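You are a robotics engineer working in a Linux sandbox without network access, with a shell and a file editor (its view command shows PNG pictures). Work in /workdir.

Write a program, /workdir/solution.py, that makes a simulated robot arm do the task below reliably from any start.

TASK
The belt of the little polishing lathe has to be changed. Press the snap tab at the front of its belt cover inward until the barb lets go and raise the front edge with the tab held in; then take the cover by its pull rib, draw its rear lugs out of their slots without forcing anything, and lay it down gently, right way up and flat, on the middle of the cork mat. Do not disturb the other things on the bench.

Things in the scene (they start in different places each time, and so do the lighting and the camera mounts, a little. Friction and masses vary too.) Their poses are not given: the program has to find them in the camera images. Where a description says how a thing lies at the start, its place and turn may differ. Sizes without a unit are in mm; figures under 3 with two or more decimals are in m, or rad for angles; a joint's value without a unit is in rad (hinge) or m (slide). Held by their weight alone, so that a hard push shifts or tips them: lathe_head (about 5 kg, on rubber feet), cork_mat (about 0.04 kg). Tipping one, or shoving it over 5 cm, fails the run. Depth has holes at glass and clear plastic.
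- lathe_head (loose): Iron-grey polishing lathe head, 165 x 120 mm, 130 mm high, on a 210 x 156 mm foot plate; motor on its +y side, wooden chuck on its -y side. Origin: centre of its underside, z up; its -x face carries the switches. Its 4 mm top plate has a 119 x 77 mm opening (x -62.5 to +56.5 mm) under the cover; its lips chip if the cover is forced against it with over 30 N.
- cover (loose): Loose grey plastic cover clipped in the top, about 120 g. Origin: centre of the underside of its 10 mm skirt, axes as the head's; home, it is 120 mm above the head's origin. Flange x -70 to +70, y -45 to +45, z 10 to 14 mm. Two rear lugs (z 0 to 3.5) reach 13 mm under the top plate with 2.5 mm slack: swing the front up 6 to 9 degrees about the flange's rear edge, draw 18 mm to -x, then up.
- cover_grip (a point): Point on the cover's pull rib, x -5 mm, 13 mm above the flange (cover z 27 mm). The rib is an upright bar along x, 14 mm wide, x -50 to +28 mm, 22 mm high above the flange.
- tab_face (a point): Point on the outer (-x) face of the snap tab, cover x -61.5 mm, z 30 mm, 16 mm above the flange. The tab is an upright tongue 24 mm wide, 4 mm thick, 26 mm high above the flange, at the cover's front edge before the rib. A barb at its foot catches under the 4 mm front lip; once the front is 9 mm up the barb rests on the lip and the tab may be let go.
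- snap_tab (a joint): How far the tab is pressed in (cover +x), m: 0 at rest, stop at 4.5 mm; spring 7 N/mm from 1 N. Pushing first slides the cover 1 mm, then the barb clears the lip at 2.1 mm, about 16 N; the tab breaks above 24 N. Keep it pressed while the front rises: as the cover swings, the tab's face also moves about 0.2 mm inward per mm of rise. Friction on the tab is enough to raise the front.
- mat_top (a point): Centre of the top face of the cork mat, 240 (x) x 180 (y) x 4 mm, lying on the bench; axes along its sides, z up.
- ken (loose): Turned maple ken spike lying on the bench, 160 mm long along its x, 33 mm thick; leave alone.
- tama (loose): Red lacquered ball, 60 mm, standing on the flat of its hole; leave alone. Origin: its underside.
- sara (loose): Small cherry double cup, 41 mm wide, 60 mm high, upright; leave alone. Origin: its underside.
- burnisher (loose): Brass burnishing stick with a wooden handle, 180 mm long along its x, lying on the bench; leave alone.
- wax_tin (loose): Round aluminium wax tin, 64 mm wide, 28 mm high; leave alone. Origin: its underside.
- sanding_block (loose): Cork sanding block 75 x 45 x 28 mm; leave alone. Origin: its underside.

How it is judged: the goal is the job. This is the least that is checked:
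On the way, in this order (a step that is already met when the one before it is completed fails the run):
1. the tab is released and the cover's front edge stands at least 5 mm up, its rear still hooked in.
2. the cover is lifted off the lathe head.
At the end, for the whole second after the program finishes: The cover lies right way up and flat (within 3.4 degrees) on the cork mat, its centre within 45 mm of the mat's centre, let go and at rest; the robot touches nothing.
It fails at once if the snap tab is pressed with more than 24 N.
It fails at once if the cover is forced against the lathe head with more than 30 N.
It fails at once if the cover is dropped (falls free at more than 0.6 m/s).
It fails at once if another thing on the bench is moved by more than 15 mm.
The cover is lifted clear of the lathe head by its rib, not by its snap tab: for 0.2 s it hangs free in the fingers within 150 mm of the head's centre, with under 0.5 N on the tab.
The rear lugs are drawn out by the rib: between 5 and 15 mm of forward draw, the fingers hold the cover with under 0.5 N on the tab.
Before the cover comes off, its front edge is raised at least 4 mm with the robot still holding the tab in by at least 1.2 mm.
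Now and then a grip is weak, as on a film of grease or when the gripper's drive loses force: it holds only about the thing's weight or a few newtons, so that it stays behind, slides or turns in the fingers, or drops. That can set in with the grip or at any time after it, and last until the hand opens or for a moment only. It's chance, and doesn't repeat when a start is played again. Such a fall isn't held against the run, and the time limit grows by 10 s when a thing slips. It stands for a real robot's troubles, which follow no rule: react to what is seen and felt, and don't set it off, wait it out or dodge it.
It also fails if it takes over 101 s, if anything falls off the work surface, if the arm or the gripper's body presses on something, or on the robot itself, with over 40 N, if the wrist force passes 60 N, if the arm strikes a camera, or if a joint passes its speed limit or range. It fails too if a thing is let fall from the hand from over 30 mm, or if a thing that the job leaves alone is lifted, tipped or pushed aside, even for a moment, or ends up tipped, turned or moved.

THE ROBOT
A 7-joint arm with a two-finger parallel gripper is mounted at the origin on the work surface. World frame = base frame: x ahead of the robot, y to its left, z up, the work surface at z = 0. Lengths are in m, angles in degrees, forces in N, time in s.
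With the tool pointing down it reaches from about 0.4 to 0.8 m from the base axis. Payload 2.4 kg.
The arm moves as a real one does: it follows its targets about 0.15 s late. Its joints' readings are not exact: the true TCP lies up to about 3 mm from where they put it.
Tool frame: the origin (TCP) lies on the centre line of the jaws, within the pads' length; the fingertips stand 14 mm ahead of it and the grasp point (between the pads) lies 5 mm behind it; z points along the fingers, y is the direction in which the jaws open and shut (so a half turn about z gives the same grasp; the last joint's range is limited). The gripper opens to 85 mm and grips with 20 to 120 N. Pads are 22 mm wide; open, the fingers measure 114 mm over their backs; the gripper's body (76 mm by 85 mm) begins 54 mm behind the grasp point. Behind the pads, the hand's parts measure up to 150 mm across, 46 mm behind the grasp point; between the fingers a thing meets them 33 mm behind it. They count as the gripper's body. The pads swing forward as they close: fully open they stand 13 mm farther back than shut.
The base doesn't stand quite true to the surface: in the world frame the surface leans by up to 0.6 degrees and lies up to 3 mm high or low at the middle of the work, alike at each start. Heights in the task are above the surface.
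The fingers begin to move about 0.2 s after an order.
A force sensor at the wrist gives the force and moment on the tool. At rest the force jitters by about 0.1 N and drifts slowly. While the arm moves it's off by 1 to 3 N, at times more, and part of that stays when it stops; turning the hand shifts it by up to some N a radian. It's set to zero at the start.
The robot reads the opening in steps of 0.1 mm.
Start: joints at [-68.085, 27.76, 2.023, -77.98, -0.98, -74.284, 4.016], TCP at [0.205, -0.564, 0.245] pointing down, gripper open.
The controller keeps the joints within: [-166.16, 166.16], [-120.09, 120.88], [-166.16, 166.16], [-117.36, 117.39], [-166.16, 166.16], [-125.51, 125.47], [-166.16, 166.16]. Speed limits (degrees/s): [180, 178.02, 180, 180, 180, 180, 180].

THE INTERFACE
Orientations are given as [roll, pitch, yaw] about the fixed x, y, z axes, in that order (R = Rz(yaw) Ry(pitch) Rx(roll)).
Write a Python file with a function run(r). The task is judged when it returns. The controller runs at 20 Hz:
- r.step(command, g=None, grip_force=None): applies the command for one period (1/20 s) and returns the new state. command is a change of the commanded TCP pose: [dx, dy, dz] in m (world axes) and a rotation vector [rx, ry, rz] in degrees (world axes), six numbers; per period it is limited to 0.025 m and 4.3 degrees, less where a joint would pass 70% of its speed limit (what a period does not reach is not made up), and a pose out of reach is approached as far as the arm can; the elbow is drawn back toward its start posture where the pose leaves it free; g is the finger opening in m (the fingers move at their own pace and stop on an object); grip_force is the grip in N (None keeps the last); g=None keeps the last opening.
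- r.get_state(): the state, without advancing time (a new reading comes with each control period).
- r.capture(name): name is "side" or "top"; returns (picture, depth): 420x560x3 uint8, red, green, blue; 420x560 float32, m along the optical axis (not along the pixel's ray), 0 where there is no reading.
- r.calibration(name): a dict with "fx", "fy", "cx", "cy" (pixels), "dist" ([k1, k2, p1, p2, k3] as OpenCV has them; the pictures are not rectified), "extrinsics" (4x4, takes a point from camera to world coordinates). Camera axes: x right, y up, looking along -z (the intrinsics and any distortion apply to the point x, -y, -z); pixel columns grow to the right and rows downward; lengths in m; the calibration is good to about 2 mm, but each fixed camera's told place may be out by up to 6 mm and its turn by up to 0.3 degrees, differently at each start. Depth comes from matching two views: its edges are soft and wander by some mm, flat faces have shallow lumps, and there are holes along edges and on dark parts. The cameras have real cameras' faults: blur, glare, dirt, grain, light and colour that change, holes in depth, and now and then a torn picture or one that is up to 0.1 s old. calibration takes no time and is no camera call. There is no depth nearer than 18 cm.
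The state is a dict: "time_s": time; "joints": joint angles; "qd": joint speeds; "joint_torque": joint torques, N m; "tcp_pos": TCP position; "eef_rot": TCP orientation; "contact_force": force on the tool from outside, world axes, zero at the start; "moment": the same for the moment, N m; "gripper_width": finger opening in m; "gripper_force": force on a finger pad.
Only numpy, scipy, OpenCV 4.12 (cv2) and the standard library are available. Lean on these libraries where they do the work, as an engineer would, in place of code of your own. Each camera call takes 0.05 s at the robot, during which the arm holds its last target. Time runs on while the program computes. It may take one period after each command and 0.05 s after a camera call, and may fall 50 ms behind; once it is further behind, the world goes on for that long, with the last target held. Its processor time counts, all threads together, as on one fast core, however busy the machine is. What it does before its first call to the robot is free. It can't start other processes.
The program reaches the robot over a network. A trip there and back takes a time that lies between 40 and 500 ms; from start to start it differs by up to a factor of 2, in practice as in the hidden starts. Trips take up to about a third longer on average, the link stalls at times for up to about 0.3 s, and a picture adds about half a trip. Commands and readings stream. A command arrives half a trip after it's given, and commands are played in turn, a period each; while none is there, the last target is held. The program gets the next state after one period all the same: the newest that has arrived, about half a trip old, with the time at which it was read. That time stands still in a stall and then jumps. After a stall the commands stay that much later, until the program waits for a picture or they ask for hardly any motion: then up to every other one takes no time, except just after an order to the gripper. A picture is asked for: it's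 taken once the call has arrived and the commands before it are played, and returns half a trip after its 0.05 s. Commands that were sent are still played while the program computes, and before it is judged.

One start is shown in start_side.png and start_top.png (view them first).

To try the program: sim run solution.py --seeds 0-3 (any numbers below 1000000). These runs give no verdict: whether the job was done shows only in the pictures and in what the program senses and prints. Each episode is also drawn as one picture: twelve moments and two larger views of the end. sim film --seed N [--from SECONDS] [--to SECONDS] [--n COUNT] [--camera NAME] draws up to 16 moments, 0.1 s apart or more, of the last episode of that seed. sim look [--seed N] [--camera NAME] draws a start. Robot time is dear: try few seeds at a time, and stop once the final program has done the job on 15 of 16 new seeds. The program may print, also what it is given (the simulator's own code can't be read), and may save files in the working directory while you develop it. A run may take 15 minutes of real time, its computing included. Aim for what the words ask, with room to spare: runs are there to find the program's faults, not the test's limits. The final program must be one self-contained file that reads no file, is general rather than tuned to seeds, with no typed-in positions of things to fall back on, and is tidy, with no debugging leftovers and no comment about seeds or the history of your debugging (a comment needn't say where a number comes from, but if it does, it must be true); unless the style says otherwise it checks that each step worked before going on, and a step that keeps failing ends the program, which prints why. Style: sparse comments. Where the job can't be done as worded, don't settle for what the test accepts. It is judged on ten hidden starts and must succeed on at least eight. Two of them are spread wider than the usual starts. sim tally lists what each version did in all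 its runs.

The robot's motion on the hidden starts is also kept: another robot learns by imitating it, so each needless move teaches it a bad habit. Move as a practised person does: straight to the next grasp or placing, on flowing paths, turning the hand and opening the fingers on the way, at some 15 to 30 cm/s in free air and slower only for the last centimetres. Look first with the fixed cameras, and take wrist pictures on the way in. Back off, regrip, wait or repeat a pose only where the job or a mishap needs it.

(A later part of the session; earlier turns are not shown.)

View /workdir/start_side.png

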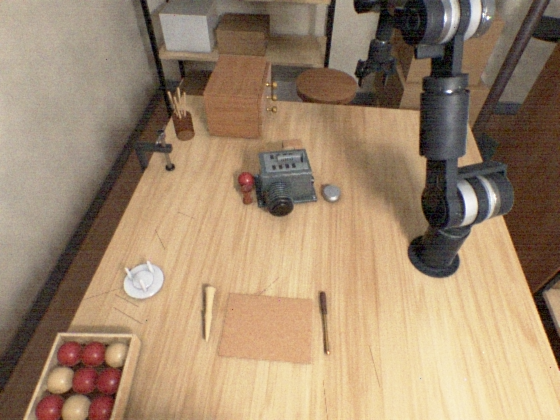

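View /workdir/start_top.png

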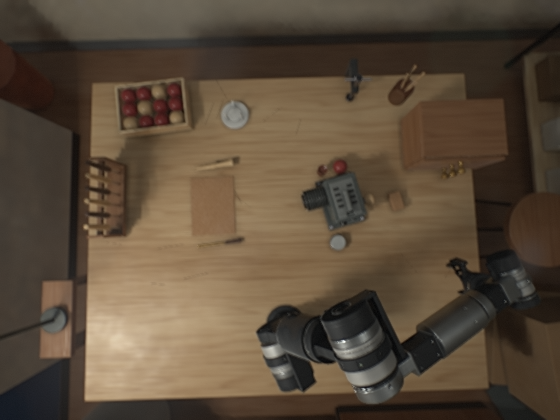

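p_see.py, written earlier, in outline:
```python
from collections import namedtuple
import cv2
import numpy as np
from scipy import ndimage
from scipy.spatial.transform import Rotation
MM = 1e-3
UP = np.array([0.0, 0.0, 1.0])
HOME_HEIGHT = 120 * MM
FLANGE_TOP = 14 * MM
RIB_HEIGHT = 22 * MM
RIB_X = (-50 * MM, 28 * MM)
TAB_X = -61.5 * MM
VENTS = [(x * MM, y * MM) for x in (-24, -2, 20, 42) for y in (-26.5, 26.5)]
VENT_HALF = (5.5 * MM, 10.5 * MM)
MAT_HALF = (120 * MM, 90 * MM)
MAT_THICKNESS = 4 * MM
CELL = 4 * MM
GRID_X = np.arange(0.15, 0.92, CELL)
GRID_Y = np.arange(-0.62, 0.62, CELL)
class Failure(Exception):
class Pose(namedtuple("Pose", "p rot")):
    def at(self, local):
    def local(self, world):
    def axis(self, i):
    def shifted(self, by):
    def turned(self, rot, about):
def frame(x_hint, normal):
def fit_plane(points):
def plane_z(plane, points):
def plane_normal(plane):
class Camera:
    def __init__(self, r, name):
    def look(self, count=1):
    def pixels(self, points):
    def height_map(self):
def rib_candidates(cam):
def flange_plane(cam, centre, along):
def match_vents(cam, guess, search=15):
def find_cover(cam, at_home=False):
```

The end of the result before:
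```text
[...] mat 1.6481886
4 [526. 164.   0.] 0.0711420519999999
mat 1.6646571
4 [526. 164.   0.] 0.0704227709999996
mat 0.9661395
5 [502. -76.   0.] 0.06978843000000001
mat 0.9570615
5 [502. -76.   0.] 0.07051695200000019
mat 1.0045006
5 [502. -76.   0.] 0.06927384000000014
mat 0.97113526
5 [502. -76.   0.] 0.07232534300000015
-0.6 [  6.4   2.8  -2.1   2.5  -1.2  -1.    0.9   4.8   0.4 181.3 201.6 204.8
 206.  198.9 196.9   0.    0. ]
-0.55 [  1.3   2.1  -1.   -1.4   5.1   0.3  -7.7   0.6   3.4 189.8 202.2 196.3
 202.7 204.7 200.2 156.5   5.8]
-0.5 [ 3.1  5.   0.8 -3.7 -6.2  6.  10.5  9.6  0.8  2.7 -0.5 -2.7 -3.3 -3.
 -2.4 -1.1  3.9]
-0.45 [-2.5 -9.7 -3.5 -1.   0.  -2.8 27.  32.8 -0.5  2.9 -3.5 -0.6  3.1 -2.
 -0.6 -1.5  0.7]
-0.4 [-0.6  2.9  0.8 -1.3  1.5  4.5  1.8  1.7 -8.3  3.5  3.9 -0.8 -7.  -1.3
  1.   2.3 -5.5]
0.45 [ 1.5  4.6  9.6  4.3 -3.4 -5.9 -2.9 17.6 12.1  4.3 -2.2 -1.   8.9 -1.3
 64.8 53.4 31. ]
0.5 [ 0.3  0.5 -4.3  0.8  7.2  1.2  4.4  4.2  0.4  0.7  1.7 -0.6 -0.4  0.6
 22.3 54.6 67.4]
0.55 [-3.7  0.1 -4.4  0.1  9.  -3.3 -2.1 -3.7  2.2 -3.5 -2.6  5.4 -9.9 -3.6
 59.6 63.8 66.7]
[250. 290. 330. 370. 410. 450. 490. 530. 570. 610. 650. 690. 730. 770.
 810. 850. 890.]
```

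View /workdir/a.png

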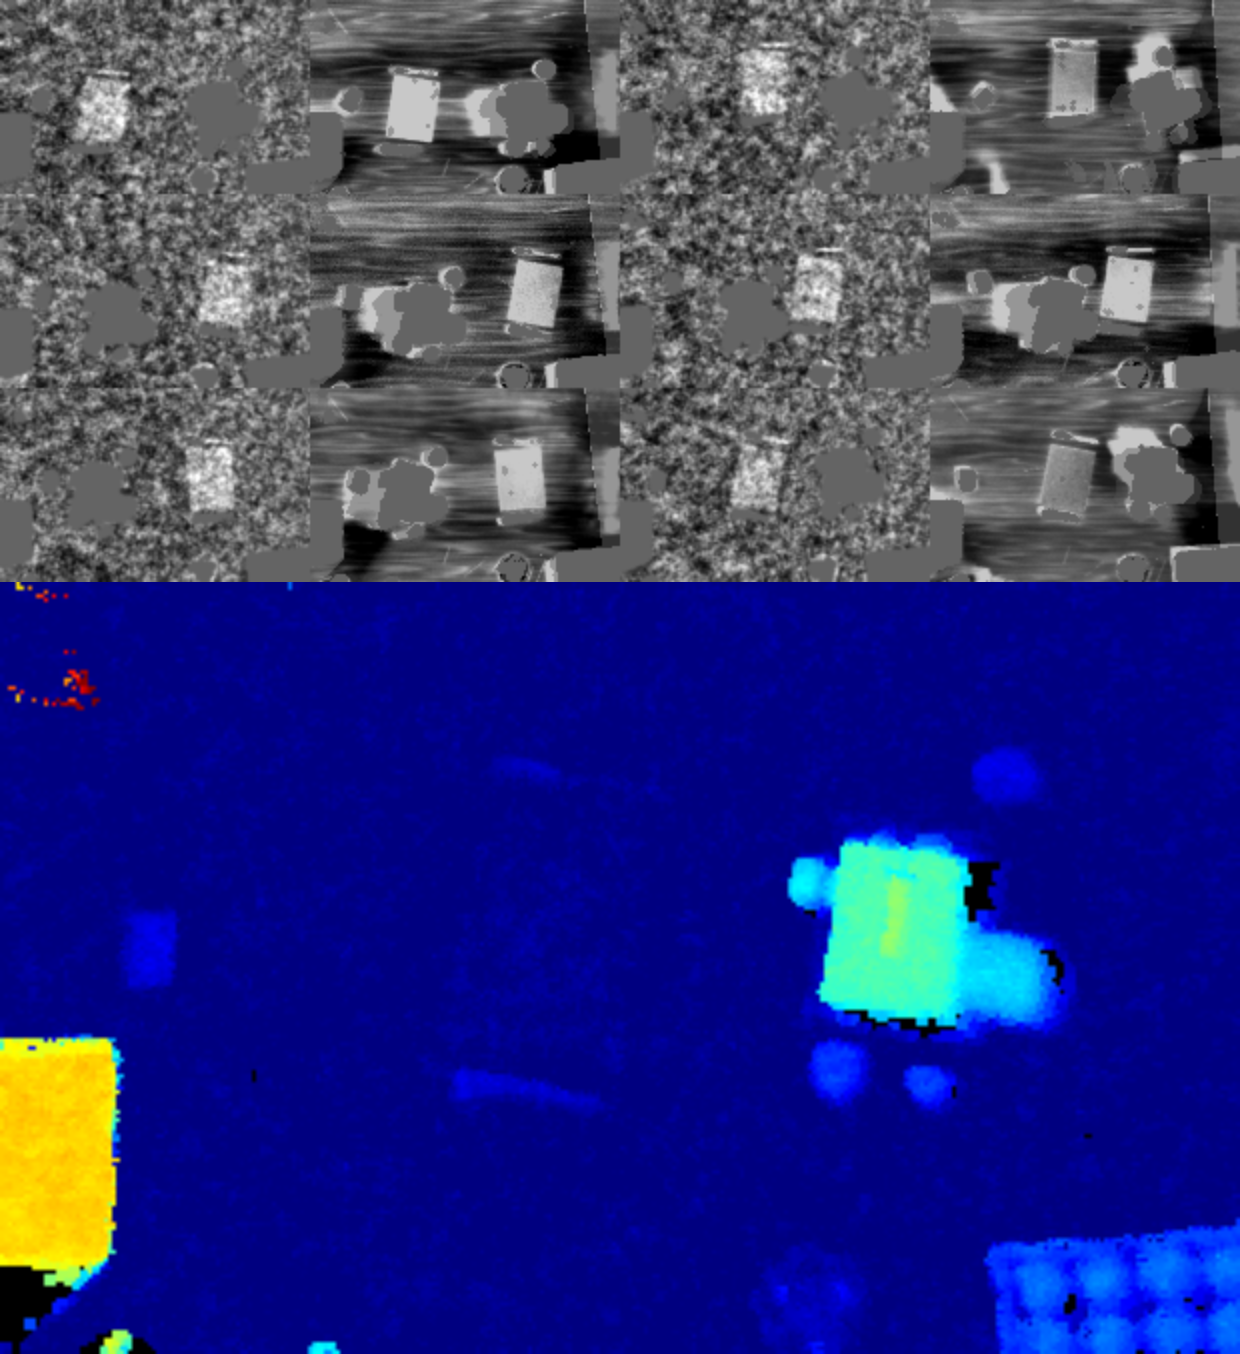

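```bash
cd /workdir; cat > p_log.py <<'E'

import pickle as _pk, os as _os, builtins as _b
class _Log:
    def __init__(s,r): s.r=r;s.rows=[];s.shots=[];s.cal={};s.notes={}
    def step(s,c,g=None,grip_force=None):
        st=s.r.step(c,g,grip_force);s.rows.append((np.array(c),g,grip_force,dict(st)));return st
    def get_state(s): return s.r.get_state()
    def calibration(s,n): s.cal[n]=s.r.calibration(n);return s.cal[n]
    def capture(s,n):
        o=s.r.capture(n);s.shots.append((n,s.r.get_state(),o));return o
_run=run
def run(r):
    L=_Log(r)
    try:_run(L)
    finally:
        f='logs/%d_%d.pkl'%(len(_os.listdir('logs')),int(abs(L.cal['top']['extrinsics'][0,3])*1e6))
        _pk.dump(dict(rows=L.rows,shots=L.shots,cal=L.cal,notes=globals().get('NOTES')),open(f,'wb'));print(f)
E
mkdir -p logs; cat > x1.py <<'E'
NOTES={}
class Arm:
    def __init__(s,r):
        s.r=r;s.s=r.get_state();s.cmd=s.pose()
    def pose(s): return Pose(np.array(s.s['tcp_pos']),Rotation.from_euler('xyz',s.s['eef_rot'],degrees=True))
    def go(s,t,g=None,f=None):
        s.s=s.r.step([*(t.p-s.cmd.p),*(t.rot*s.cmd.rot.inv()).as_rotvec(degrees=True)],g,f);s.cmd=t
    def move(s,t,T,g=None):
        a=s.cmd;n=int(T*20);rv=(t.rot*a.rot.inv()).as_rotvec()
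        for i in range(1,n+1):
            u=i/n;u=u*u*(3-2*u);s.go(Pose(a.p+(t.p-a.p)*u,Rotation.from_rotvec(rv*u)*a.rot),g)
    def hold(s,T,g=None,f=None):
        for i in range(int(T*20)):s.go(s.cmd,g,f)
    def F(s):return np.array(s.s['contact_force'])
def run(r):
    cams=[Camera(r,n) for n in('top','side')]
    ps=[]
    for c in cams:c.look();ps.append(find_cover(c,True))
    home=Pose((ps[0].p+ps[1].p)/2,Rotation.concatenate([p.rot for p in ps]).mean());NOTES['home']=(home.p,home.rot.as_matrix())
    down=home.rot*Rotation.from_euler('x',180,degrees=True)
    a=Arm(r);X,Y,Z=[home.axis(i) for i in range(3)]
    a.go(a.cmd,0,40)
    a.move(Pose(home.at([TAB_X-.024,0,.09]),down),3)
    a.move(Pose(home.at([TAB_X-.024,0,.014+.011+.014]),down),1)
    a.hold(1);f0=a.F()
    for i in range(200):
        f=-(a.F()-f0)@X
        if f>17.5:break
        a.go(a.cmd.shifted(X*(.0003 if f<1 else .00008)))
    a.hold(1)
    p0=a.cmd;piv=home.at([.07,0,.01])
    for i in range(60):
        f=-(a.F()-f0)@X
        if f>22.5 or abs((a.F()-f0)@Z)>9:print('stop',i);break
        a.go(p0.turned(Rotation.from_rotvec(Y*np.radians(4.8)*(i+1)/60),piv))
    a.hold(1);cams[1].look()
    a.move(a.cmd.shifted(-X*.012),1.5);a.hold(.5);cams[1].look()
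    rest=home.turned(Rotation.from_rotvec(Y*np.radians(3.9)),piv);down=rest.rot*Rotation.from_euler('x',180,degrees=True)
    a.move(a.cmd.shifted(Z*.035),.8)
    a.move(Pose(rest.at([-.005,0,.07]),down),1,.036)
    a.move(Pose(rest.at([-.005,0,.014+.006+.014]),down),1)
    a.hold(1,None,20);f0=a.F()
    for g in np.arange(.036,.011,-.0002):
        fy=(a.F()-f0)@Y
        a.go(a.cmd.shifted(Y*np.clip(fy*.00004,-.0003,.0003)),g)
    a.hold(1);a.hold(1,0.0);cams[1].look()
    p0=a.cmd
    for i in range(40):
        if np.linalg.norm(a.F()-f0)>7:print('stop2',i);return
        a.go(p0.turned(Rotation.from_rotvec(Y*np.radians(3.3)*(i+1)/40),piv))
    a.hold(.5);cams[1].look()
    for i in range(44):
        if np.linalg.norm(a.F()-f0)>7:print('stop3',i);return
        a.go(a.cmd.shifted(-X*.0005))
    a.hold(.5);cams[1].look()
    for i in range(60):
        if np.linalg.norm(a.F()-f0)>7:print('stop4',i);return
        a.go(a.cmd.shifted(Z*.0005))
    a.hold(.5);cams[1].look();cams[0].look()
E
cat p_see.py x1.py p_log.py > dev.py; sim run dev.py --seeds 0
cat > plot.py <<'E'
import pickle,sys,numpy as np,cv2
D=pickle.load(open(sys.argv[1],'rb'));p,R=D['notes']['home']
t0=float(sys.argv[2]) if len(sys.argv)>2 else 0;t1=float(sys.argv[3]) if len(sys.argv)>3 else 999;k=int(sys.argv[4]) if len(sys.argv)>4 else 1
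c=D['shots'][0][1]['tcp_pos']+np.cumsum([r[0][:3] for r in D['rows']],0)
for i,(r,cc) in enumerate(zip(D['rows'],c)):
    s=r[3]
    if t0<=s['time_s']<=t1 and i%k==0:
        print('%6.2f'%s['time_s'],'cmd %6.1f %6.1f %6.1f'%tuple((cc-p)@R*1e3),'| %6.1f %6.1f %6.1f'%tuple((s['tcp_pos']-p)@R*1e3),'| F %5.1f %5.1f %5.1f'%tuple(s['contact_force']@R),'M %5.2f %5.2f %5.2f'%tuple(s['moment']@R),'g',None if r[1] is None else round(r[1]*1e3,1),'%.1f %.1f'%(s['gripper_width']*1e3,s['gripper_force']))
E
python plot.py logs/0_* 0 99 3
```

```text
seed 0: ran (31.2 s, 0.07 s of it while the program computed)
  peaks (forces smoothed over 0.04 s; joint_speed as a share of its limit): {'wrist_N': 22.38, 'joint_speed': 0.14}
  printed:
    stop 0
    stop2 26
    logs/0_377839.pkl
seed 0 drawn, picture: /workdir/pics/film_7_0.png
1 run
  0.55 cmd -241.5 -417.9  126.9 | -241.5 -417.9  126.9 | F   0.0  -0.1  -0.0 M -0.03  0.02  0.00 g 0.0 85.4 0.0
  0.70 cmd -240.4 -414.8  126.6 | -241.5 -417.9  126.9 | F  -0.1  -0.1   0.0 M -0.00  0.01 -0.00 g None 85.4 0.0
  0.85 cmd -237.2 -406.2  125.9 | -241.5 -417.8  126.9 | F  -0.0  -0.4  -0.1 M -0.03  0.01 -0.00 g None 83.0 0.0
  0.99 cmd -232.0 -392.5  124.7 | -240.6 -414.1  126.7 | F  -0.2  -0.1  -0.3 M -0.02  0.00  0.02 g None 63.9 0.0
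  1.15 cmd -225.3 -374.4  123.1 | -236.2 -403.4  126.2 | F  -0.0  -0.2  -0.2 M -0.02  0.01 -0.01 g None 40.1 0.0
  1.29 cmd -217.1 -352.6  121.1 | -230.6 -389.3  125.3 | F  -0.9  -0.8   0.0 M -0.01  0.03 -0.01 g None 17.5 0.0
  1.45 cmd -207.8 -327.6  118.9 | -223.0 -369.3  123.6 | F  -0.4  -0.9  -0.1 M -0.02  0.02 -0.01 g None 0.0 0.0
  1.60 cmd -197.6 -300.1  116.5 | -214.5 -346.7  121.7 | F  -0.9   0.5   0.1 M -0.00  0.05 -0.00 g None 0.0 0.0
  1.75 cmd -186.6 -270.8  113.9 | -204.9 -321.2  119.4 | F  -1.1   0.3  -0.5 M -0.01  0.03 -0.00 g None 0.0 0.0
  1.90 cmd -175.2 -240.2  111.2 | -194.4 -293.3  117.0 | F  -0.7  -0.5  -0.1 M -0.02  0.02 -0.00 g None 0.0 0.0
  2.05 cmd -163.5 -208.9  108.5 | -183.4 -263.7  114.3 | F  -0.4  -0.0   0.1 M -0.01  0.05 -0.01 g None 0.0 0.0
  2.20 cmd -151.9 -177.7  105.7 | -171.9 -233.0  111.7 | F  -2.4  -0.9   0.1 M -0.01  0.05  0.01 g None 0.0 0.0
  2.35 cmd -140.4 -147.1  103.0 | -160.3 -201.8  108.9 | F  -1.6  -0.6  -0.5 M -0.03  0.05 -0.01 g None 0.0 0.0
  2.49 cmd -129.5 -117.7  100.4 | -149.4 -172.4  106.3 | F  -2.6  -1.0  -0.6 M -0.04  0.06  0.02 g None 0.0 0.0
  2.64 cmd -119.2  -90.3   98.0 | -138.1 -142.0  103.7 | F  -2.0  -0.9  -0.2 M -0.03  0.06  0.00 g None 0.0 0.0
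  2.80 cmd -109.9  -65.3   95.8 | -126.8 -111.4  101.0 | F  -1.7  -0.9  -0.9 M -0.05  0.08  0.02 g None 0.0 0.0
  2.95 cmd -101.7  -43.5   93.8 | -116.8  -84.4   99.5 | F  -2.1  -0.9   0.5 M -0.04  0.11  0.03 g None 0.0 0.0
  3.10 cmd  -95.0  -25.4   92.2 | -108.5  -60.2   96.6 | F  -2.3  -0.4   0.2 M -0.06  0.09  0.02 g None 0.0 0.0
  3.25 cmd  -89.9  -11.7   91.0 | -100.7  -39.5   94.1 | F  -2.5  -1.5   0.3 M -0.07  0.07  0.02 g None 0.0 0.0
  3.40 cmd  -86.6   -3.0   90.3 |  -93.9  -22.6   92.7 | F  -3.1  -1.8   0.3 M -0.02  0.10  0.03 g None 0.0 0.0
  3.54 cmd  -85.5   -0.0   90.0 |  -89.2  -10.3   91.7 | F  -2.6  -1.6  -0.9 M -0.06  0.11  0.01 g None 0.0 0.0
  3.70 cmd  -85.5   -0.0   86.9 |  -86.0   -2.1   91.1 | F  -2.8  -1.6  -0.1 M -0.04  0.09  0.04 g None 0.0 0.0
  3.85 cmd  -85.5   -0.0   79.0 |  -85.3   -0.8   90.4 | F  -2.8  -1.8   0.1 M -0.06  0.11  0.02 g None 0.0 0.0
  3.99 cmd  -85.5   -0.0   68.3 |  -84.0   -0.8   87.3 | F  -3.0  -1.4   0.6 M -0.08  0.08  0.02 g None 0.0 0.0
  4.15 cmd  -85.5   -0.0   57.0 |  -84.7   -0.6   77.7 | F  -2.7  -1.8  -0.0 M -0.06  0.11  0.03 g None 0.0 0.0
  4.30 cmd  -85.5   -0.0   47.0 |  -85.1   -0.5   66.5 | F  -2.6  -1.8  -0.0 M -0.06  0.09  0.02 g None 0.0 0.0
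  4.45 cmd  -85.5   -0.0   40.4 |  -85.3   -0.4   55.4 | F  -2.6  -1.4  -0.5 M -0.07  0.09  0.02 g None 0.0 0.0
  4.60 cmd  -85.5   -0.0   39.0 |  -85.4   -0.3   46.3 | F  -2.8  -1.5  -0.2 M -0.06  0.11  0.01 g None 0.0 0.0
  4.74 cmd  -85.5   -0.0   39.0 |  -85.5   -0.3   41.3 | F  -2.9  -1.9  -0.2 M -0.08  0.11  0.04 g None 0.0 0.0
  4.89 cmd  -85.5   -0.0   39.0 |  -85.7   -0.3   40.0 | F  -2.8  -1.7  -0.2 M -0.06  0.09  0.02 g None 0.0 0.0
  5.04 cmd  -85.5   -0.0   39.0 |  -86.3   -0.3   39.5 | F  -3.1  -1.9  -0.2 M -0.07  0.12  0.02 g None 0.0 0.0
  5.20 cmd  -85.5   -0.0   39.0 |  -85.7   -0.3   39.8 | F  -3.0  -2.0  -0.2 M -0.08  0.10  0.02 g None 0.0 0.0
  5.35 cmd  -85.5   -0.0   39.0 |  -85.5   -0.3   39.9 | F  -3.0  -1.7   0.1 M -0.07  0.09  0.03 g None 0.0 0.0
  5.49 cmd  -85.5   -0.0   39.0 |  -85.3   -0.3   39.9 | F  -2.9  -1.9   0.0 M -0.08  0.09  0.02 g None 0.0 0.0
  5.65 cmd  -84.9   -0.0   39.0 |  -85.2   -0.3   39.9 | F  -3.1  -1.8   0.0 M -0.08  0.11  0.02 g None 0.0 0.0
  5.80 cmd  -84.0   -0.0   39.0 |  -85.0   -0.3   40.0 | F  -3.0  -1.8  -0.1 M -0.08  0.08  0.03 g None 0.0 0.0
  5.94 cmd  -83.1   -0.0   39.0 |  -84.2   -0.3   40.0 | F  -2.8  -1.8  -0.1 M -0.07  0.09  0.02 g None 0.0 0.0
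  6.10 cmd  -82.2   -0.0   39.0 |  -83.5   -0.3   39.9 | F  -3.0  -1.5  -0.1 M -0.06  0.09  0.03 g None 0.0 0.0
  6.24 cmd  -81.3   -0.0   39.0 |  -82.7   -0.3   39.9 | F  -3.0  -1.7  -0.3 M -0.07  0.08  0.02 g None 0.0 0.0
  6.40 cmd  -80.4   -0.0   39.0 |  -81.8   -0.3   40.0 | F  -2.8  -1.7  -0.2 M -0.06  0.09  0.03 g None 0.0 0.0
  6.55 cmd  -79.5   -0.0   39.0 |  -80.9   -0.3   40.0 | F  -3.0  -1.9  -0.1 M -0.07  0.08  0.02 g None 0.0 0.0
  6.70 cmd  -78.6   -0.0   39.0 |  -80.0   -0.3   40.0 | F  -2.8  -1.5  -0.0 M -0.07  0.07  0.00 g None 0.0 0.0
  6.85 cmd  -77.7   -0.0   39.0 |  -79.1   -0.3   40.0 | F  -2.9  -1.6  -0.0 M -0.07  0.09  0.04 g None 0.0 0.0
  7.00 cmd  -76.8   -0.0   39.0 |  -78.2   -0.3   40.0 | F  -3.2  -1.5  -0.1 M -0.06  0.12  0.05 g None 0.0 0.0
  7.15 cmd  -75.9   -0.0   39.0 |  -77.3   -0.3   40.0 | F  -3.2  -1.5   0.0 M -0.07  0.13  0.02 g None 0.0 0.0
  7.30 cmd  -75.0   -0.0   39.0 |  -76.4   -0.3   40.0 | F  -2.9  -1.6  -0.2 M -0.06  0.10  0.04 g None 0.0 0.0
  7.44 cmd  -74.1   -0.0   39.0 |  -75.6   -0.3   40.0 | F  -3.0  -1.7  -0.3 M -0.09  0.10  0.00 g None 0.0 0.0
  7.59 cmd  -73.2   -0.0   39.0 |  -74.7   -0.3   40.0 | F  -2.8  -1.6  -0.2 M -0.07  0.10 -0.00 g None 0.0 0.0
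  7.75 cmd  -72.3   -0.0   39.0 |  -73.7   -0.3   40.0 | F  -2.9  -1.5  -0.2 M -0.07  0.10  0.03 g None 0.0 0.0
  7.90 cmd  -71.4   -0.0   39.0 |  -72.9   -0.4   40.0 | F  -3.3  -1.3   0.2 M -0.04  0.18  0.02 g None 0.0 0.2
  8.05 cmd  -70.7   -0.0   39.0 |  -72.4   -0.4   39.9 | F  -5.3  -1.2   1.6 M -0.02  0.55  0.03 g None 0.0 1.3
  8.20 cmd  -70.5   -0.0   39.0 |  -72.0   -0.4   39.9 | F  -8.0  -1.1   3.5 M  0.04  1.02  0.03 g None 0.0 2.6
  8.35 cmd  -70.2   -0.0   39.0 |  -71.8   -0.4   39.9 | F  -9.4  -1.1   4.7 M  0.05  1.23  0.04 g None 0.0 3.3
  8.50 cmd  -70.0   -0.0   39.0 |  -71.7   -0.4   39.9 | F  -9.8  -0.9   4.8 M  0.06  1.34  0.02 g None 0.0 3.5
  8.65 cmd  -69.8   -0.0   39.0 |  -71.6   -0.4   39.9 | F -10.3  -1.1   5.1 M  0.05  1.41  0.03 g None 0.0 3.8
  8.80 cmd  -69.5   -0.0   39.0 |  -71.6   -0.4   39.9 | F -10.8  -0.9   5.6 M  0.08  1.51  0.04 g None 0.0 4.0
  8.94 cmd  -69.3   -0.0   39.0 |  -71.5   -0.4   39.9 | F -11.3  -0.8   5.8 M  0.09  1.61  0.02 g None 0.0 4.3
  9.09 cmd  -69.0   -0.0   39.0 |  -71.4   -0.4   39.9 | F -12.0  -0.8   6.3 M  0.10  1.69  0.02 g None 0.0 4.5
  9.24 cmd  -68.8   -0.0   39.0 |  -71.3   -0.4   39.9 | F -12.5  -0.8   6.6 M  0.10  1.77  0.04 g None 0.0 4.8
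  9.40 cmd  -68.6   -0.0   39.0 |  -71.2   -0.4   39.9 | F -12.9  -0.7   7.0 M  0.12  1.87  0.02 g None 0.0 5.0
  9.55 cmd  -68.3   -0.0   39.0 |  -71.2   -0.4   39.9 | F -13.4  -0.6   7.3 M  0.12  1.95  0.04 g None 0.0 5.3
  9.70 cmd  -68.1   -0.0   39.0 |  -71.1   -0.4   39.9 | F -13.9  -0.7   7.8 M  0.16  2.02  0.05 g None 0.0 5.5
  9.84 cmd  -67.8   -0.0   39.0 |  -71.0   -0.5   39.9 | F -14.3  -0.7   8.2 M  0.15  2.11  0.04 g None 0.0 5.8
 10.00 cmd  -67.6   -0.0   39.0 |  -70.9   -0.5   39.9 | F -14.8  -0.6   8.5 M  0.17  2.19  0.04 g None 0.0 6.0
 10.15 cmd  -67.4   -0.0   39.0 |  -70.8   -0.5   39.9 | F -15.4  -0.5   8.8 M  0.17  2.30  0.04 g None 0.0 6.3
 10.29 cmd  -67.1   -0.0   39.0 |  -70.8   -0.5   39.9 | F -15.8  -0.6   9.2 M  0.20  2.37  0.04 g None 0.0 6.5
 10.44 cmd  -66.9   -0.0   39.0 |  -70.7   -0.5   39.9 | F -16.4  -0.3   9.6 M  0.19  2.46  0.04 g None 0.0 6.8
 10.59 cmd  -66.6   -0.0   39.0 |  -70.6   -0.5   39.9 | F -16.8  -0.3  10.0 M  0.20  2.57  0.04 g None 0.0 7.0
 10.74 cmd  -66.4   -0.0   39.0 |  -70.5   -0.5   39.9 | F -17.3  -0.4  10.3 M  0.24  2.66  0.05 g None 0.0 7.3
 10.90 cmd  -66.2   -0.0   39.0 |  -70.4   -0.5   39.8 | F -17.8  -0.1  10.7 M  0.24  2.72  0.04 g None 0.0 7.5
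 11.05 cmd  -65.9   -0.0   39.0 |  -70.4   -0.5   39.8 | F -18.3  -0.1  11.0 M  0.26  2.83  0.06 g None 0.0 7.8
 11.20 cmd  -65.7   -0.0   39.0 |  -70.3   -0.5   39.8 | F -18.9  -0.1  11.2 M  0.25  2.92  0.05 g None 0.0 8.0
 11.34 cmd  -65.4   -0.0   39.0 |  -70.2   -0.5   39.8 | F -19.5   0.0  11.5 M  0.25  3.01  0.03 g None 0.0 8.3
 11.50 cmd  -65.2   -0.0   39.0 |  -70.1   -0.5   39.8 | F -20.0   0.0  11.7 M  0.27  3.07  0.08 g None 0.0 8.5
 11.65 cmd  -65.0   -0.0   39.0 |  -70.0   -0.5   39.8 | F -20.5   0.2  12.3 M  0.28  3.16  0.05 g None 0.0 8.8
 11.80 cmd  -65.0   -0.0   39.0 |  -70.0   -0.5   39.8 | F -20.8   0.2  12.7 M  0.30  3.26  0.06 g None 0.0 9.0
 11.94 cmd  -65.0   -0.0   39.0 |  -69.9   -0.5   39.8 | F -21.2   0.3  12.8 M  0.29  3.30  0.04 g None 0.0 9.2
 12.09 cmd  -65.0   -0.0   39.0 |  -69.9   -0.5   39.8 | F -21.1   0.3  12.8 M  0.29  3.33  0.06 g None 0.0 9.2
 12.24 cmd  -65.0   -0.0   39.0 |  -69.9   -0.5   39.8 | F -21.1   0.2  12.7 M  0.31  3.31  0.06 g None 0.0 9.2
 12.40 cmd  -65.0   -0.0   39.0 |  -69.9   -0.5   39.8 | F -21.2   0.3  12.8 M  0.31  3.31  0.05 g None 0.0 9.2
 12.54 cmd  -65.0   -0.0   39.0 |  -69.9   -0.5   39.8 | F -21.1   0.2  12.7 M  0.30  3.31  0.05 g None 0.0 9.2
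 12.70 cmd  -65.0   -0.0   39.0 |  -69.9   -0.5   39.8 | F -21.1   0.3  12.7 M  0.31  3.30  0.05 g None 0.0 9.2
 12.84 cmd  -65.0   -0.0   39.0 |  -69.9   -0.5   39.8 | F -21.1   0.2  12.8 M  0.31  3.30  0.04 g None 0.0 9.2
 13.00 cmd  -65.0   -0.0   39.0 |  -69.9   -0.5   39.8 | F -21.1   0.2  12.7 M  0.30  3.31  0.05 g None 0.0 9.2
 13.14 cmd  -65.0   -0.0   39.0 |  -69.9   -0.5   39.8 | F -21.1   0.3  12.8 M  0.31  3.31  0.05 g None 0.0 9.2
 13.30 cmd  -65.0   -0.0   39.0 |  -69.9   -0.5   39.8 | F -21.1   0.1  12.6 M  0.30  3.30  0.05 g None 0.0 9.2
 13.44 cmd  -65.0   -0.0   39.0 |  -69.9   -0.5   39.8 | F -21.2   0.2  12.7 M  0.30  3.30  0.04 g None 0.0 9.2
 13.60 cmd  -65.0   -0.0   39.0 |  -69.9   -0.5   39.8 | F -21.2   0.2  12.8 M  0.29  3.32  0.05 g None 0.0 9.2
 13.98 cmd  -65.1   -0.0   39.0 |  -69.9   -0.5   39.8 | F -21.1   0.2  12.8 M  0.31  3.30  0.05 g None 0.0 9.2
 14.13 cmd  -65.8   -0.0   39.0 |  -69.9   -0.5   39.8 | F -21.1   0.3  12.7 M  0.31  3.31  0.06 g None 0.0 9.2
 14.29 cmd  -67.1   -0.0   39.0 |  -69.9   -0.5   39.8 | F -21.0   0.3  12.4 M  0.31  3.26  0.05 g None 0.0 9.1
 14.44 cmd  -68.6   -0.0   39.0 |  -70.1   -0.5   39.8 | F -20.0   0.3  12.6 M  0.29  3.11  0.06 g None 0.0 8.7
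 14.58 cmd  -70.4   -0.0   39.0 |  -70.5   -0.5   39.8 | F -17.3  -0.0  11.2 M  0.25  2.61  0.05 g None 0.0 7.3
 14.74 cmd  -72.2   -0.0   39.0 |  -71.1   -0.5   39.8 | F -13.9  -0.6   8.6 M  0.17  2.02  0.05 g None 0.0 5.5
 14.89 cmd  -73.8   -0.0   39.0 |  -71.7   -0.4   39.8 | F -10.2  -1.1   6.2 M  0.09  1.38  0.03 g None 0.0 3.7
 15.04 cmd  -75.3   -0.0   39.0 |  -72.3   -0.4   39.9 | F  -6.8  -1.4   3.6 M  0.02  0.75  0.03 g None 0.0 1.9
 15.18 cmd  -76.4   -0.0   39.0 |  -72.8   -0.3   39.7 | F  -2.9  -1.7  -0.1 M -0.07  0.10  0.02 g None 0.0 0.0
 15.33 cmd  -76.9   -0.0   39.0 |  -74.7   -0.3   39.8 | F  -2.9  -1.8  -0.2 M -0.09  0.09  0.02 g None 0.0 0.0
 15.49 cmd  -77.0   -0.0   39.0 |  -76.0   -0.3   39.9 | F  -3.0  -1.9  -0.1 M -0.07  0.10  0.01 g None 0.0 0.0
 15.63 cmd  -77.0   -0.0   39.0 |  -76.6   -0.3   40.0 | F  -2.7  -1.9  -0.2 M -0.04  0.10  0.01 g None 0.0 0.0
 15.78 cmd  -77.0   -0.0   39.0 |  -76.7   -0.3   40.0 | F  -2.6  -1.7  -0.2 M -0.06  0.09  0.03 g None 0.0 0.0
 16.19 cmd  -77.0   -0.0   39.4 |  -76.8   -0.3   40.0 | F  -2.6  -1.7  -0.2 M -0.05  0.11  0.03 g None 0.0 0.0
 16.34 cmd  -77.0   -0.0   44.5 |  -76.8   -0.3   40.0 | F  -2.7  -1.8  -0.3 M -0.07  0.08  0.04 g None 0.0 0.0
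 16.48 cmd  -77.0   -0.0   53.2 |  -77.3   -0.3   40.7 | F  -2.5  -1.6  -0.6 M -0.07  0.08  0.00 g None 0.0 0.0
 16.63 cmd  -77.0   -0.0   62.9 |  -77.6   -0.2   46.5 | F  -2.9  -1.5  -0.4 M -0.08  0.10  0.02 g None 0.0 0.0
 16.78 cmd  -77.0   -0.0   70.8 |  -76.9   -0.0   56.0 | F  -3.0  -1.7  -0.2 M -0.08  0.09  0.02 g None 0.0 0.0
 16.94 cmd  -77.0   -0.0   74.0 |  -76.7    0.1   65.9 | F  -2.7  -2.1  -0.4 M -0.07  0.09  0.01 g None 0.0 0.0
 17.09 cmd  -72.3   -0.0   74.1 |  -76.6   -0.1   72.6 | F  -2.7  -1.7   0.7 M -0.05  0.09  0.03 g 36.0 0.0 0.0
 17.24 cmd  -60.5   -0.0   74.2 |  -76.0   -0.2   75.3 | F  -3.2  -1.8   0.0 M -0.07  0.12  0.01 g 36.0 0.0 0.0
 17.39 cmd  -44.6   -0.0   74.4 |  -69.3   -0.7   76.3 | F  -3.0  -1.9  -0.1 M -0.07  0.10  0.02 g 36.0 17.0 0.0
 17.53 cmd  -27.6   -0.0   74.6 |  -57.1   -0.2   75.8 | F  -3.0  -1.3  -1.2 M -0.06  0.11  0.03 g 36.0 35.7 0.0
 17.69 cmd  -12.7   -0.0   74.8 |  -40.1   -0.4   75.6 | F  -3.7  -1.6   0.0 M -0.05  0.09  0.04 g 36.0 36.0 0.0
 17.83 cmd   -2.9   -0.0   74.9 |  -24.5   -0.4   75.6 | F  -2.8  -1.3   0.2 M -0.05  0.06  0.02 g 36.0 36.0 0.0
 17.98 cmd   -0.8   -0.0   74.7 |  -10.5   -0.3   75.5 | F  -3.4  -1.6   0.3 M -0.06  0.03  0.02 g None 36.0 0.0
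 18.14 cmd   -1.0   -0.0   71.2 |   -2.1   -0.3   75.3 | F  -2.9  -1.8   0.2 M -0.05  0.04  0.01 g None 36.0 0.0
 18.28 cmd   -1.4   -0.0   64.8 |   -1.0   -0.4   74.9 | F  -2.7  -1.7  -0.1 M -0.07  0.05  0.03 g None 36.0 0.0
 18.44 cmd   -2.0   -0.0   57.0 |   -0.4   -0.4   71.9 | F  -3.1  -1.7   0.6 M -0.08  0.06  0.03 g None 36.0 0.0
 18.59 cmd   -2.5   -0.0   49.2 |   -1.3   -0.3   64.4 | F  -3.3  -1.6   0.5 M -0.07  0.05  0.04 g None 36.0 0.0
 18.74 cmd   -2.9   -0.0   42.8 |   -1.9   -0.3   56.1 | F  -3.0  -1.9   0.5 M -0.07  0.06  0.03 g None 36.0 0.0
 18.89 cmd   -3.2   -0.0   39.3 |   -2.5   -0.2   48.5 | F  -2.4  -1.7   0.2 M -0.07  0.02  0.01 g None 36.0 0.0
 19.03 cmd   -3.2   -0.0   39.0 |   -2.9   -0.2   43.1 | F  -2.9  -1.8   0.1 M -0.04  0.05  0.03 g None 36.0 0.0
 19.18 cmd   -3.2   -0.0   39.0 |   -3.1   -0.3   40.4 | F  -3.0  -1.7   0.3 M -0.05  0.04  0.03 g None 36.0 0.0
 19.33 cmd   -3.2   -0.0   39.0 |   -3.0   -0.4   40.2 | F  -3.0  -1.5  -0.0 M -0.04  0.05  0.02 g None 36.0 0.0
 19.49 cmd   -3.2   -0.0   39.0 |   -3.0   -0.3   40.0 | F  -2.8  -1.6   0.1 M -0.06  0.06  0.01 g None 36.0 0.0
 19.63 cmd   -3.2   -0.0   39.0 |   -3.0   -0.3   39.9 | F  -2.8  -1.4   0.2 M -0.06  0.04  0.03 g None 36.0 0.0
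 19.78 cmd   -3.2   -0.0   39.0 |   -3.0   -0.4   39.8 | F  -2.7  -1.4   0.3 M -0.05  0.04  0.03 g None 36.0 0.0
 19.94 cmd   -3.2   -0.0   39.0 |   -3.1   -0.3   39.8 | F  -2.9  -1.5   0.2 M -0.05  0.05  0.03 g None 36.0 0.0
 20.08 cmd   -3.2   -0.0   39.0 |   -3.1   -0.3   39.7 | F  -2.9  -1.5   0.3 M -0.06  0.04  0.03 g 35.6 36.0 0.0
 20.23 cmd   -3.2   -0.0   39.0 |   -3.1   -0.3   39.7 | F  -2.8  -1.5   0.2 M -0.05  0.06  0.03 g 35.0 36.0 0.0
 20.39 cmd   -3.2   -0.0   39.0 |   -3.1   -0.3   39.6 | F  -2.8  -1.5   0.4 M -0.04  0.06  0.02 g 34.4 35.7 0.0
 20.53 cmd   -3.2   -0.0   39.0 |   -3.1   -0.3   39.6 | F  -2.7  -1.4   0.2 M -0.07  0.04  0.03 g 33.8 35.1 0.0
 20.68 cmd   -3.2   -0.0   39.0 |   -3.1   -0.3   39.8 | F  -2.6  -1.6   0.2 M -0.07  0.04  0.01 g 33.2 34.5 0.0
 20.83 cmd   -3.2   -0.0   39.0 |   -3.0   -0.3   40.0 | F  -2.8  -1.5   0.4 M -0.05  0.04  0.02 g 32.6 33.9 0.0
 20.98 cmd   -3.2   -0.0   39.0 |   -3.0   -0.3   40.0 | F  -2.8  -1.6   0.3 M -0.07  0.05  0.01 g 32.0 33.3 0.0
 21.14 cmd   -3.2   -0.0   39.0 |   -3.0   -0.4   40.0 | F  -2.9  -1.5   0.4 M -0.06  0.06  0.02 g 31.4 32.7 0.0
 21.29 cmd   -3.2   -0.0   39.0 |   -3.0   -0.4   40.0 | F  -2.7  -1.4   0.2 M -0.05  0.06  0.03 g 30.8 32.0 0.0
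 21.43 cmd   -3.2   -0.1   39.0 |   -3.0   -0.4   40.0 | F  -2.8  -1.5   0.2 M -0.03  0.05  0.03 g 30.2 31.5 0.0
 21.59 cmd   -3.2   -0.1   39.0 |   -3.0   -0.4   40.0 | F  -2.8  -1.5   0.2 M -0.05  0.06  0.03 g 29.6 30.8 0.0
 21.73 cmd   -3.2   -0.1   39.0 |   -3.0   -0.4   40.0 | F  -2.8  -1.4   0.2 M -0.04  0.05  0.01 g 29.0 30.2 0.0
 21.89 cmd   -3.2   -0.0   39.0 |   -3.0   -0.4   40.0 | F  -2.9  -1.4   0.2 M -0.05  0.06  0.01 g 28.4 29.6 0.0
 22.03 cmd   -3.2   -0.0   39.0 |   -3.0   -0.4   40.0 | F  -2.8  -1.4   0.4 M -0.06  0.05  0.05 g 27.8 29.0 0.0
 22.19 cmd   -3.2   -0.0   39.0 |   -3.0   -0.4   40.0 | F  -2.8  -1.4   0.3 M -0.04  0.04  0.04 g 27.2 28.4 0.0
 22.34 cmd   -3.2   -0.0   39.0 |   -3.0   -0.4   40.0 | F  -2.7  -1.3   0.3 M -0.05  0.05  0.02 g 26.6 27.8 0.0
 22.49 cmd   -3.2   -0.0   39.0 |   -3.0   -0.4   40.0 | F  -2.8  -1.4   0.2 M -0.06  0.05  0.02 g 26.0 27.2 0.0
 22.63 cmd   -3.2   -0.0   39.0 |   -3.0   -0.4   40.0 | F  -2.8  -1.4   0.2 M -0.06  0.06  0.03 g 25.4 26.6 0.0
 22.79 cmd   -3.2   -0.0   39.0 |   -3.0   -0.3   40.0 | F  -2.8  -1.4   0.2 M -0.04  0.04  0.02 g 24.8 26.0 0.0
 22.93 cmd   -3.2   -0.0   39.0 |   -3.0   -0.3   40.0 | F  -2.8  -1.3   0.3 M -0.05  0.05  0.03 g 24.2 25.5 0.0
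 23.09 cmd   -3.2    0.0   39.0 |   -3.0   -0.3   40.0 | F  -2.7  -1.4   0.3 M -0.05  0.03  0.02 g 23.6 24.9 0.0
 23.24 cmd   -3.2    0.0   39.0 |   -3.0   -0.3   40.0 | F  -2.8  -1.5   0.3 M -0.06  0.04  0.02 g 23.0 24.3 0.0
 23.39 cmd   -3.2    0.0   39.0 |   -3.0   -0.3   40.0 | F  -2.9  -1.4   0.1 M -0.05  0.05  0.03 g 22.4 23.7 0.0
 23.54 cmd   -3.2    0.0   39.0 |   -3.0   -0.3   40.0 | F  -2.9  -1.4   0.4 M -0.04  0.04  0.01 g 21.8 23.1 0.0
 23.69 cmd   -3.2    0.0   39.0 |   -3.0   -0.3   40.0 | F  -2.9  -1.5   0.3 M -0.05  0.06  0.04 g 21.2 22.5 0.0
 23.84 cmd   -3.2    0.0   39.0 |   -3.0   -0.3   40.0 | F  -2.8  -1.5   0.4 M -0.05  0.05  0.03 g 20.6 21.9 0.0
 23.98 cmd   -3.2    0.0   39.0 |   -3.0   -0.3   40.0 | F  -2.9  -1.5   0.3 M -0.06  0.06  0.03 g 20.0 21.3 0.0
 24.13 cmd   -3.2    0.0   39.0 |   -3.0   -0.3   40.0 | F  -2.8  -1.4   0.2 M -0.07  0.05  0.05 g 19.4 20.7 0.0
 24.28 cmd   -3.2    0.0   39.0 |   -3.0   -0.3   40.0 | F  -2.8  -1.4   0.2 M -0.04  0.05  0.02 g 18.8 20.1 0.0
 24.44 cmd   -3.2    0.0   39.0 |   -3.0   -0.3   40.0 | F  -2.8  -1.5   0.3 M -0.07  0.04  0.02 g 18.2 19.4 0.0
 24.58 cmd   -3.2    0.0   39.0 |   -3.0   -0.3   40.0 | F  -2.7  -1.5   0.2 M -0.06  0.06  0.03 g 17.6 18.8 0.0
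 24.74 cmd   -3.2    0.0   39.0 |   -3.0   -0.3   40.0 | F  -2.8  -1.6   0.3 M -0.06  0.05  0.02 g 17.0 18.2 0.0
 24.88 cmd   -3.2   -0.0   39.0 |   -3.0   -0.4   40.0 | F  -2.9  -1.7   0.4 M -0.12  0.03  0.02 g 16.4 17.6 0.2
 25.04 cmd   -3.2   -0.1   39.0 |   -3.0   -0.5   40.0 | F  -2.9  -2.1   0.4 M -0.14  0.07  0.04 g 15.8 17.0 0.2
 25.19 cmd   -3.2   -0.1   39.0 |   -3.0   -0.6   40.0 | F  -3.0  -2.0   0.4 M -0.13  0.08  0.04 g 15.2 16.4 0.2
 25.34 cmd   -3.2   -0.2   39.0 |   -3.0   -0.6   40.0 | F  -3.1  -2.1   0.7 M -0.17  0.09  0.04 g 14.6 15.8 0.3
 25.48 cmd   -3.2   -0.3   39.0 |   -3.0   -0.6   40.1 | F  -3.0  -2.9   1.0 M -0.33  0.06  0.04 g 14.0 15.2 0.7
 25.64 cmd   -3.2   -0.5   39.0 |   -3.0   -0.9   40.1 | F  -2.7  -3.3   0.6 M -0.39  0.01  0.05 g 13.4 14.7 0.8
 25.78 cmd   -3.2   -0.7   39.0 |   -3.0   -1.2   40.1 | F  -2.3  -4.4   0.7 M -0.62 -0.04  0.08 g 12.8 14.1 1.5
 25.94 cmd   -3.2   -1.0   39.0 |   -3.0   -1.2   40.1 | F  -2.4  -3.7   2.3 M -0.46 -0.01  0.05 g 12.2 13.6 11.4
 26.08 cmd   -3.2   -1.3   39.0 |   -3.0   -1.3   40.1 | F  -2.5  -2.7   2.4 M -0.27  0.01  0.01 g 11.6 13.5 19.5
 26.23 cmd   -3.2   -1.4   39.0 |   -3.0   -1.3   40.1 | F  -2.5  -2.6   3.0 M -0.24  0.02  0.02 g None 13.5 19.6
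 26.38 cmd   -3.2   -1.4   39.0 |   -3.0   -1.3   40.1 | F  -2.6  -1.8   3.3 M -0.09  0.01 -0.00 g None 13.5 19.6
 26.54 cmd   -3.2   -1.4   39.0 |   -3.0   -1.3   40.1 | F  -2.4  -1.4   3.8 M -0.03  0.01 -0.01 g None 13.5 19.7
 26.69 cmd   -3.2   -1.4   39.0 |   -3.0   -1.3   40.1 | F  -2.4  -1.0   4.1 M  0.05 -0.00  0.00 g None 13.5 19.7
 26.83 cmd   -3.2   -1.4   39.0 |   -3.0   -1.3   40.1 | F  -2.0  -0.8   4.2 M  0.08 -0.08 -0.01 g None 13.5 19.7
 26.92 cmd   -3.2   -1.4   39.0 |   -3.0   -1.3   40.1 | F  -1.9  -0.6   4.1 M  0.13 -0.11 -0.00 g None 13.5 19.8
 27.14 cmd   -3.2   -1.4   39.0 |   -3.1   -1.4   40.1 | F  -2.0  -0.7   4.0 M  0.14 -0.05  0.01 g None 13.5 19.8
 27.28 cmd   -3.2   -1.4   39.0 |   -3.1   -1.5   40.1 | F  -2.2  -0.5   4.0 M  0.13 -0.05  0.02 g 0.0 13.5 19.7
 27.43 cmd   -3.2   -1.4   39.0 |   -3.1   -1.5   40.1 | F  -2.1  -0.4   4.1 M  0.14 -0.03  0.04 g 0.0 13.5 19.7
 27.58 cmd   -3.2   -1.4   39.0 |   -3.1   -1.5   40.1 | F  -2.2  -0.4   4.2 M  0.17  0.00  0.02 g 0.0 13.5 19.8
 27.74 cmd   -3.2   -1.4   39.0 |   -3.1   -1.5   40.1 | F  -2.4  -0.4   4.1 M  0.17 -0.00  0.01 g 0.0 13.5 19.8
 27.89 cmd   -3.2   -1.4   39.0 |   -3.1   -1.6   40.1 | F  -2.4  -0.4   4.2 M  0.18  0.02  0.03 g 0.0 13.5 19.8
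 28.04 cmd   -3.2   -1.4   39.0 |   -3.1   -1.6   40.1 | F  -2.5  -0.4   4.2 M  0.17  0.03  0.03 g 0.0 13.5 19.8
 28.19 cmd   -3.2   -1.4   39.0 |   -3.1   -1.6   40.1 | F  -2.6  -0.4   4.3 M  0.17  0.04  0.02 g 0.0 13.5 19.8
 28.62 cmd   -3.1   -1.4   39.4 |   -3.1   -1.6   40.1 | F  -3.4  -0.1   5.5 M  0.19  0.21  0.02 g None 13.5 19.9
 28.77 cmd   -2.9   -1.4   39.7 |   -3.1   -1.6   40.1 | F  -3.1  -0.4   4.0 M  0.14  0.10  0.04 g None 13.5 19.7
 28.92 cmd   -2.8   -1.4   40.0 |   -3.0   -1.7   40.1 | F  -3.3  -0.8   2.6 M  0.12  0.06  0.02 g None 13.5 19.6
 29.07 cmd   -2.7   -1.4   40.3 |   -2.9   -2.0   40.2 | F  -3.0  -1.3   1.1 M  0.02 -0.11  0.05 g None 13.5 19.5
 29.22 cmd   -2.6   -1.4   40.6 |   -2.7   -1.9   40.7 | F  -2.8  -1.7   0.3 M -0.02 -0.06  0.05 g None 13.5 19.5
 29.37 cmd   -2.4   -1.4   40.9 |   -2.7   -1.9   40.8 | F  -2.7  -2.1  -2.6 M -0.13 -0.21  0.05 g None 13.3 19.5
 29.52 cmd   -2.3   -1.4   41.2 |   -2.6   -1.9   40.9 | F  -2.9  -2.2  -5.5 M -0.22 -0.33  0.07 g None 13.3 19.5
 29.67 cmd   -2.1   -1.4   41.6 |   -2.7   -1.8   41.3 | F  -3.4  -2.4  -6.4 M -0.23 -0.21  0.07 g None 13.3 19.5
```

```bash
cd /workdir; cat > shots.py <<'E'
import pickle,sys,numpy as np,cv2
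from p_see import *
ims=[]
for f in sys.argv[1:]:
  D=pickle.load(open(f,'rb'));p,R=D['notes']['home']
  class Rr:
    def calibration(s,n):return D['cal'][n]
  for n,s,(im,d) in D['shots']:
    c=Camera(Rr(),n);u,v=c.pixels(p[None])[0].astype(int)
    a=cv2.copyMakeBorder(im[...,::-1],80,80,80,80,0)[v+80-70:v+80+40,u+80-55:u+80+55]
    a=cv2.resize(a,None,fx=3.5,fy=3.5,interpolation=cv2.INTER_CUBIC);cv2.putText(a,'%s %.1f'%(n,s['time_s']),(5,20),0,.7,(0,255,0),2);ims.append(a)
while len(ims)%5:ims.append(ims[0]*0)
cv2.imwrite('a.png',np.vstack([np.hstack(ims[i:i+5]) for i in range(0,len(ims),5)]))
E
python shots.py logs/0_*
```

View /workdir/a.png

View /workdir/pics/film_7_0.png

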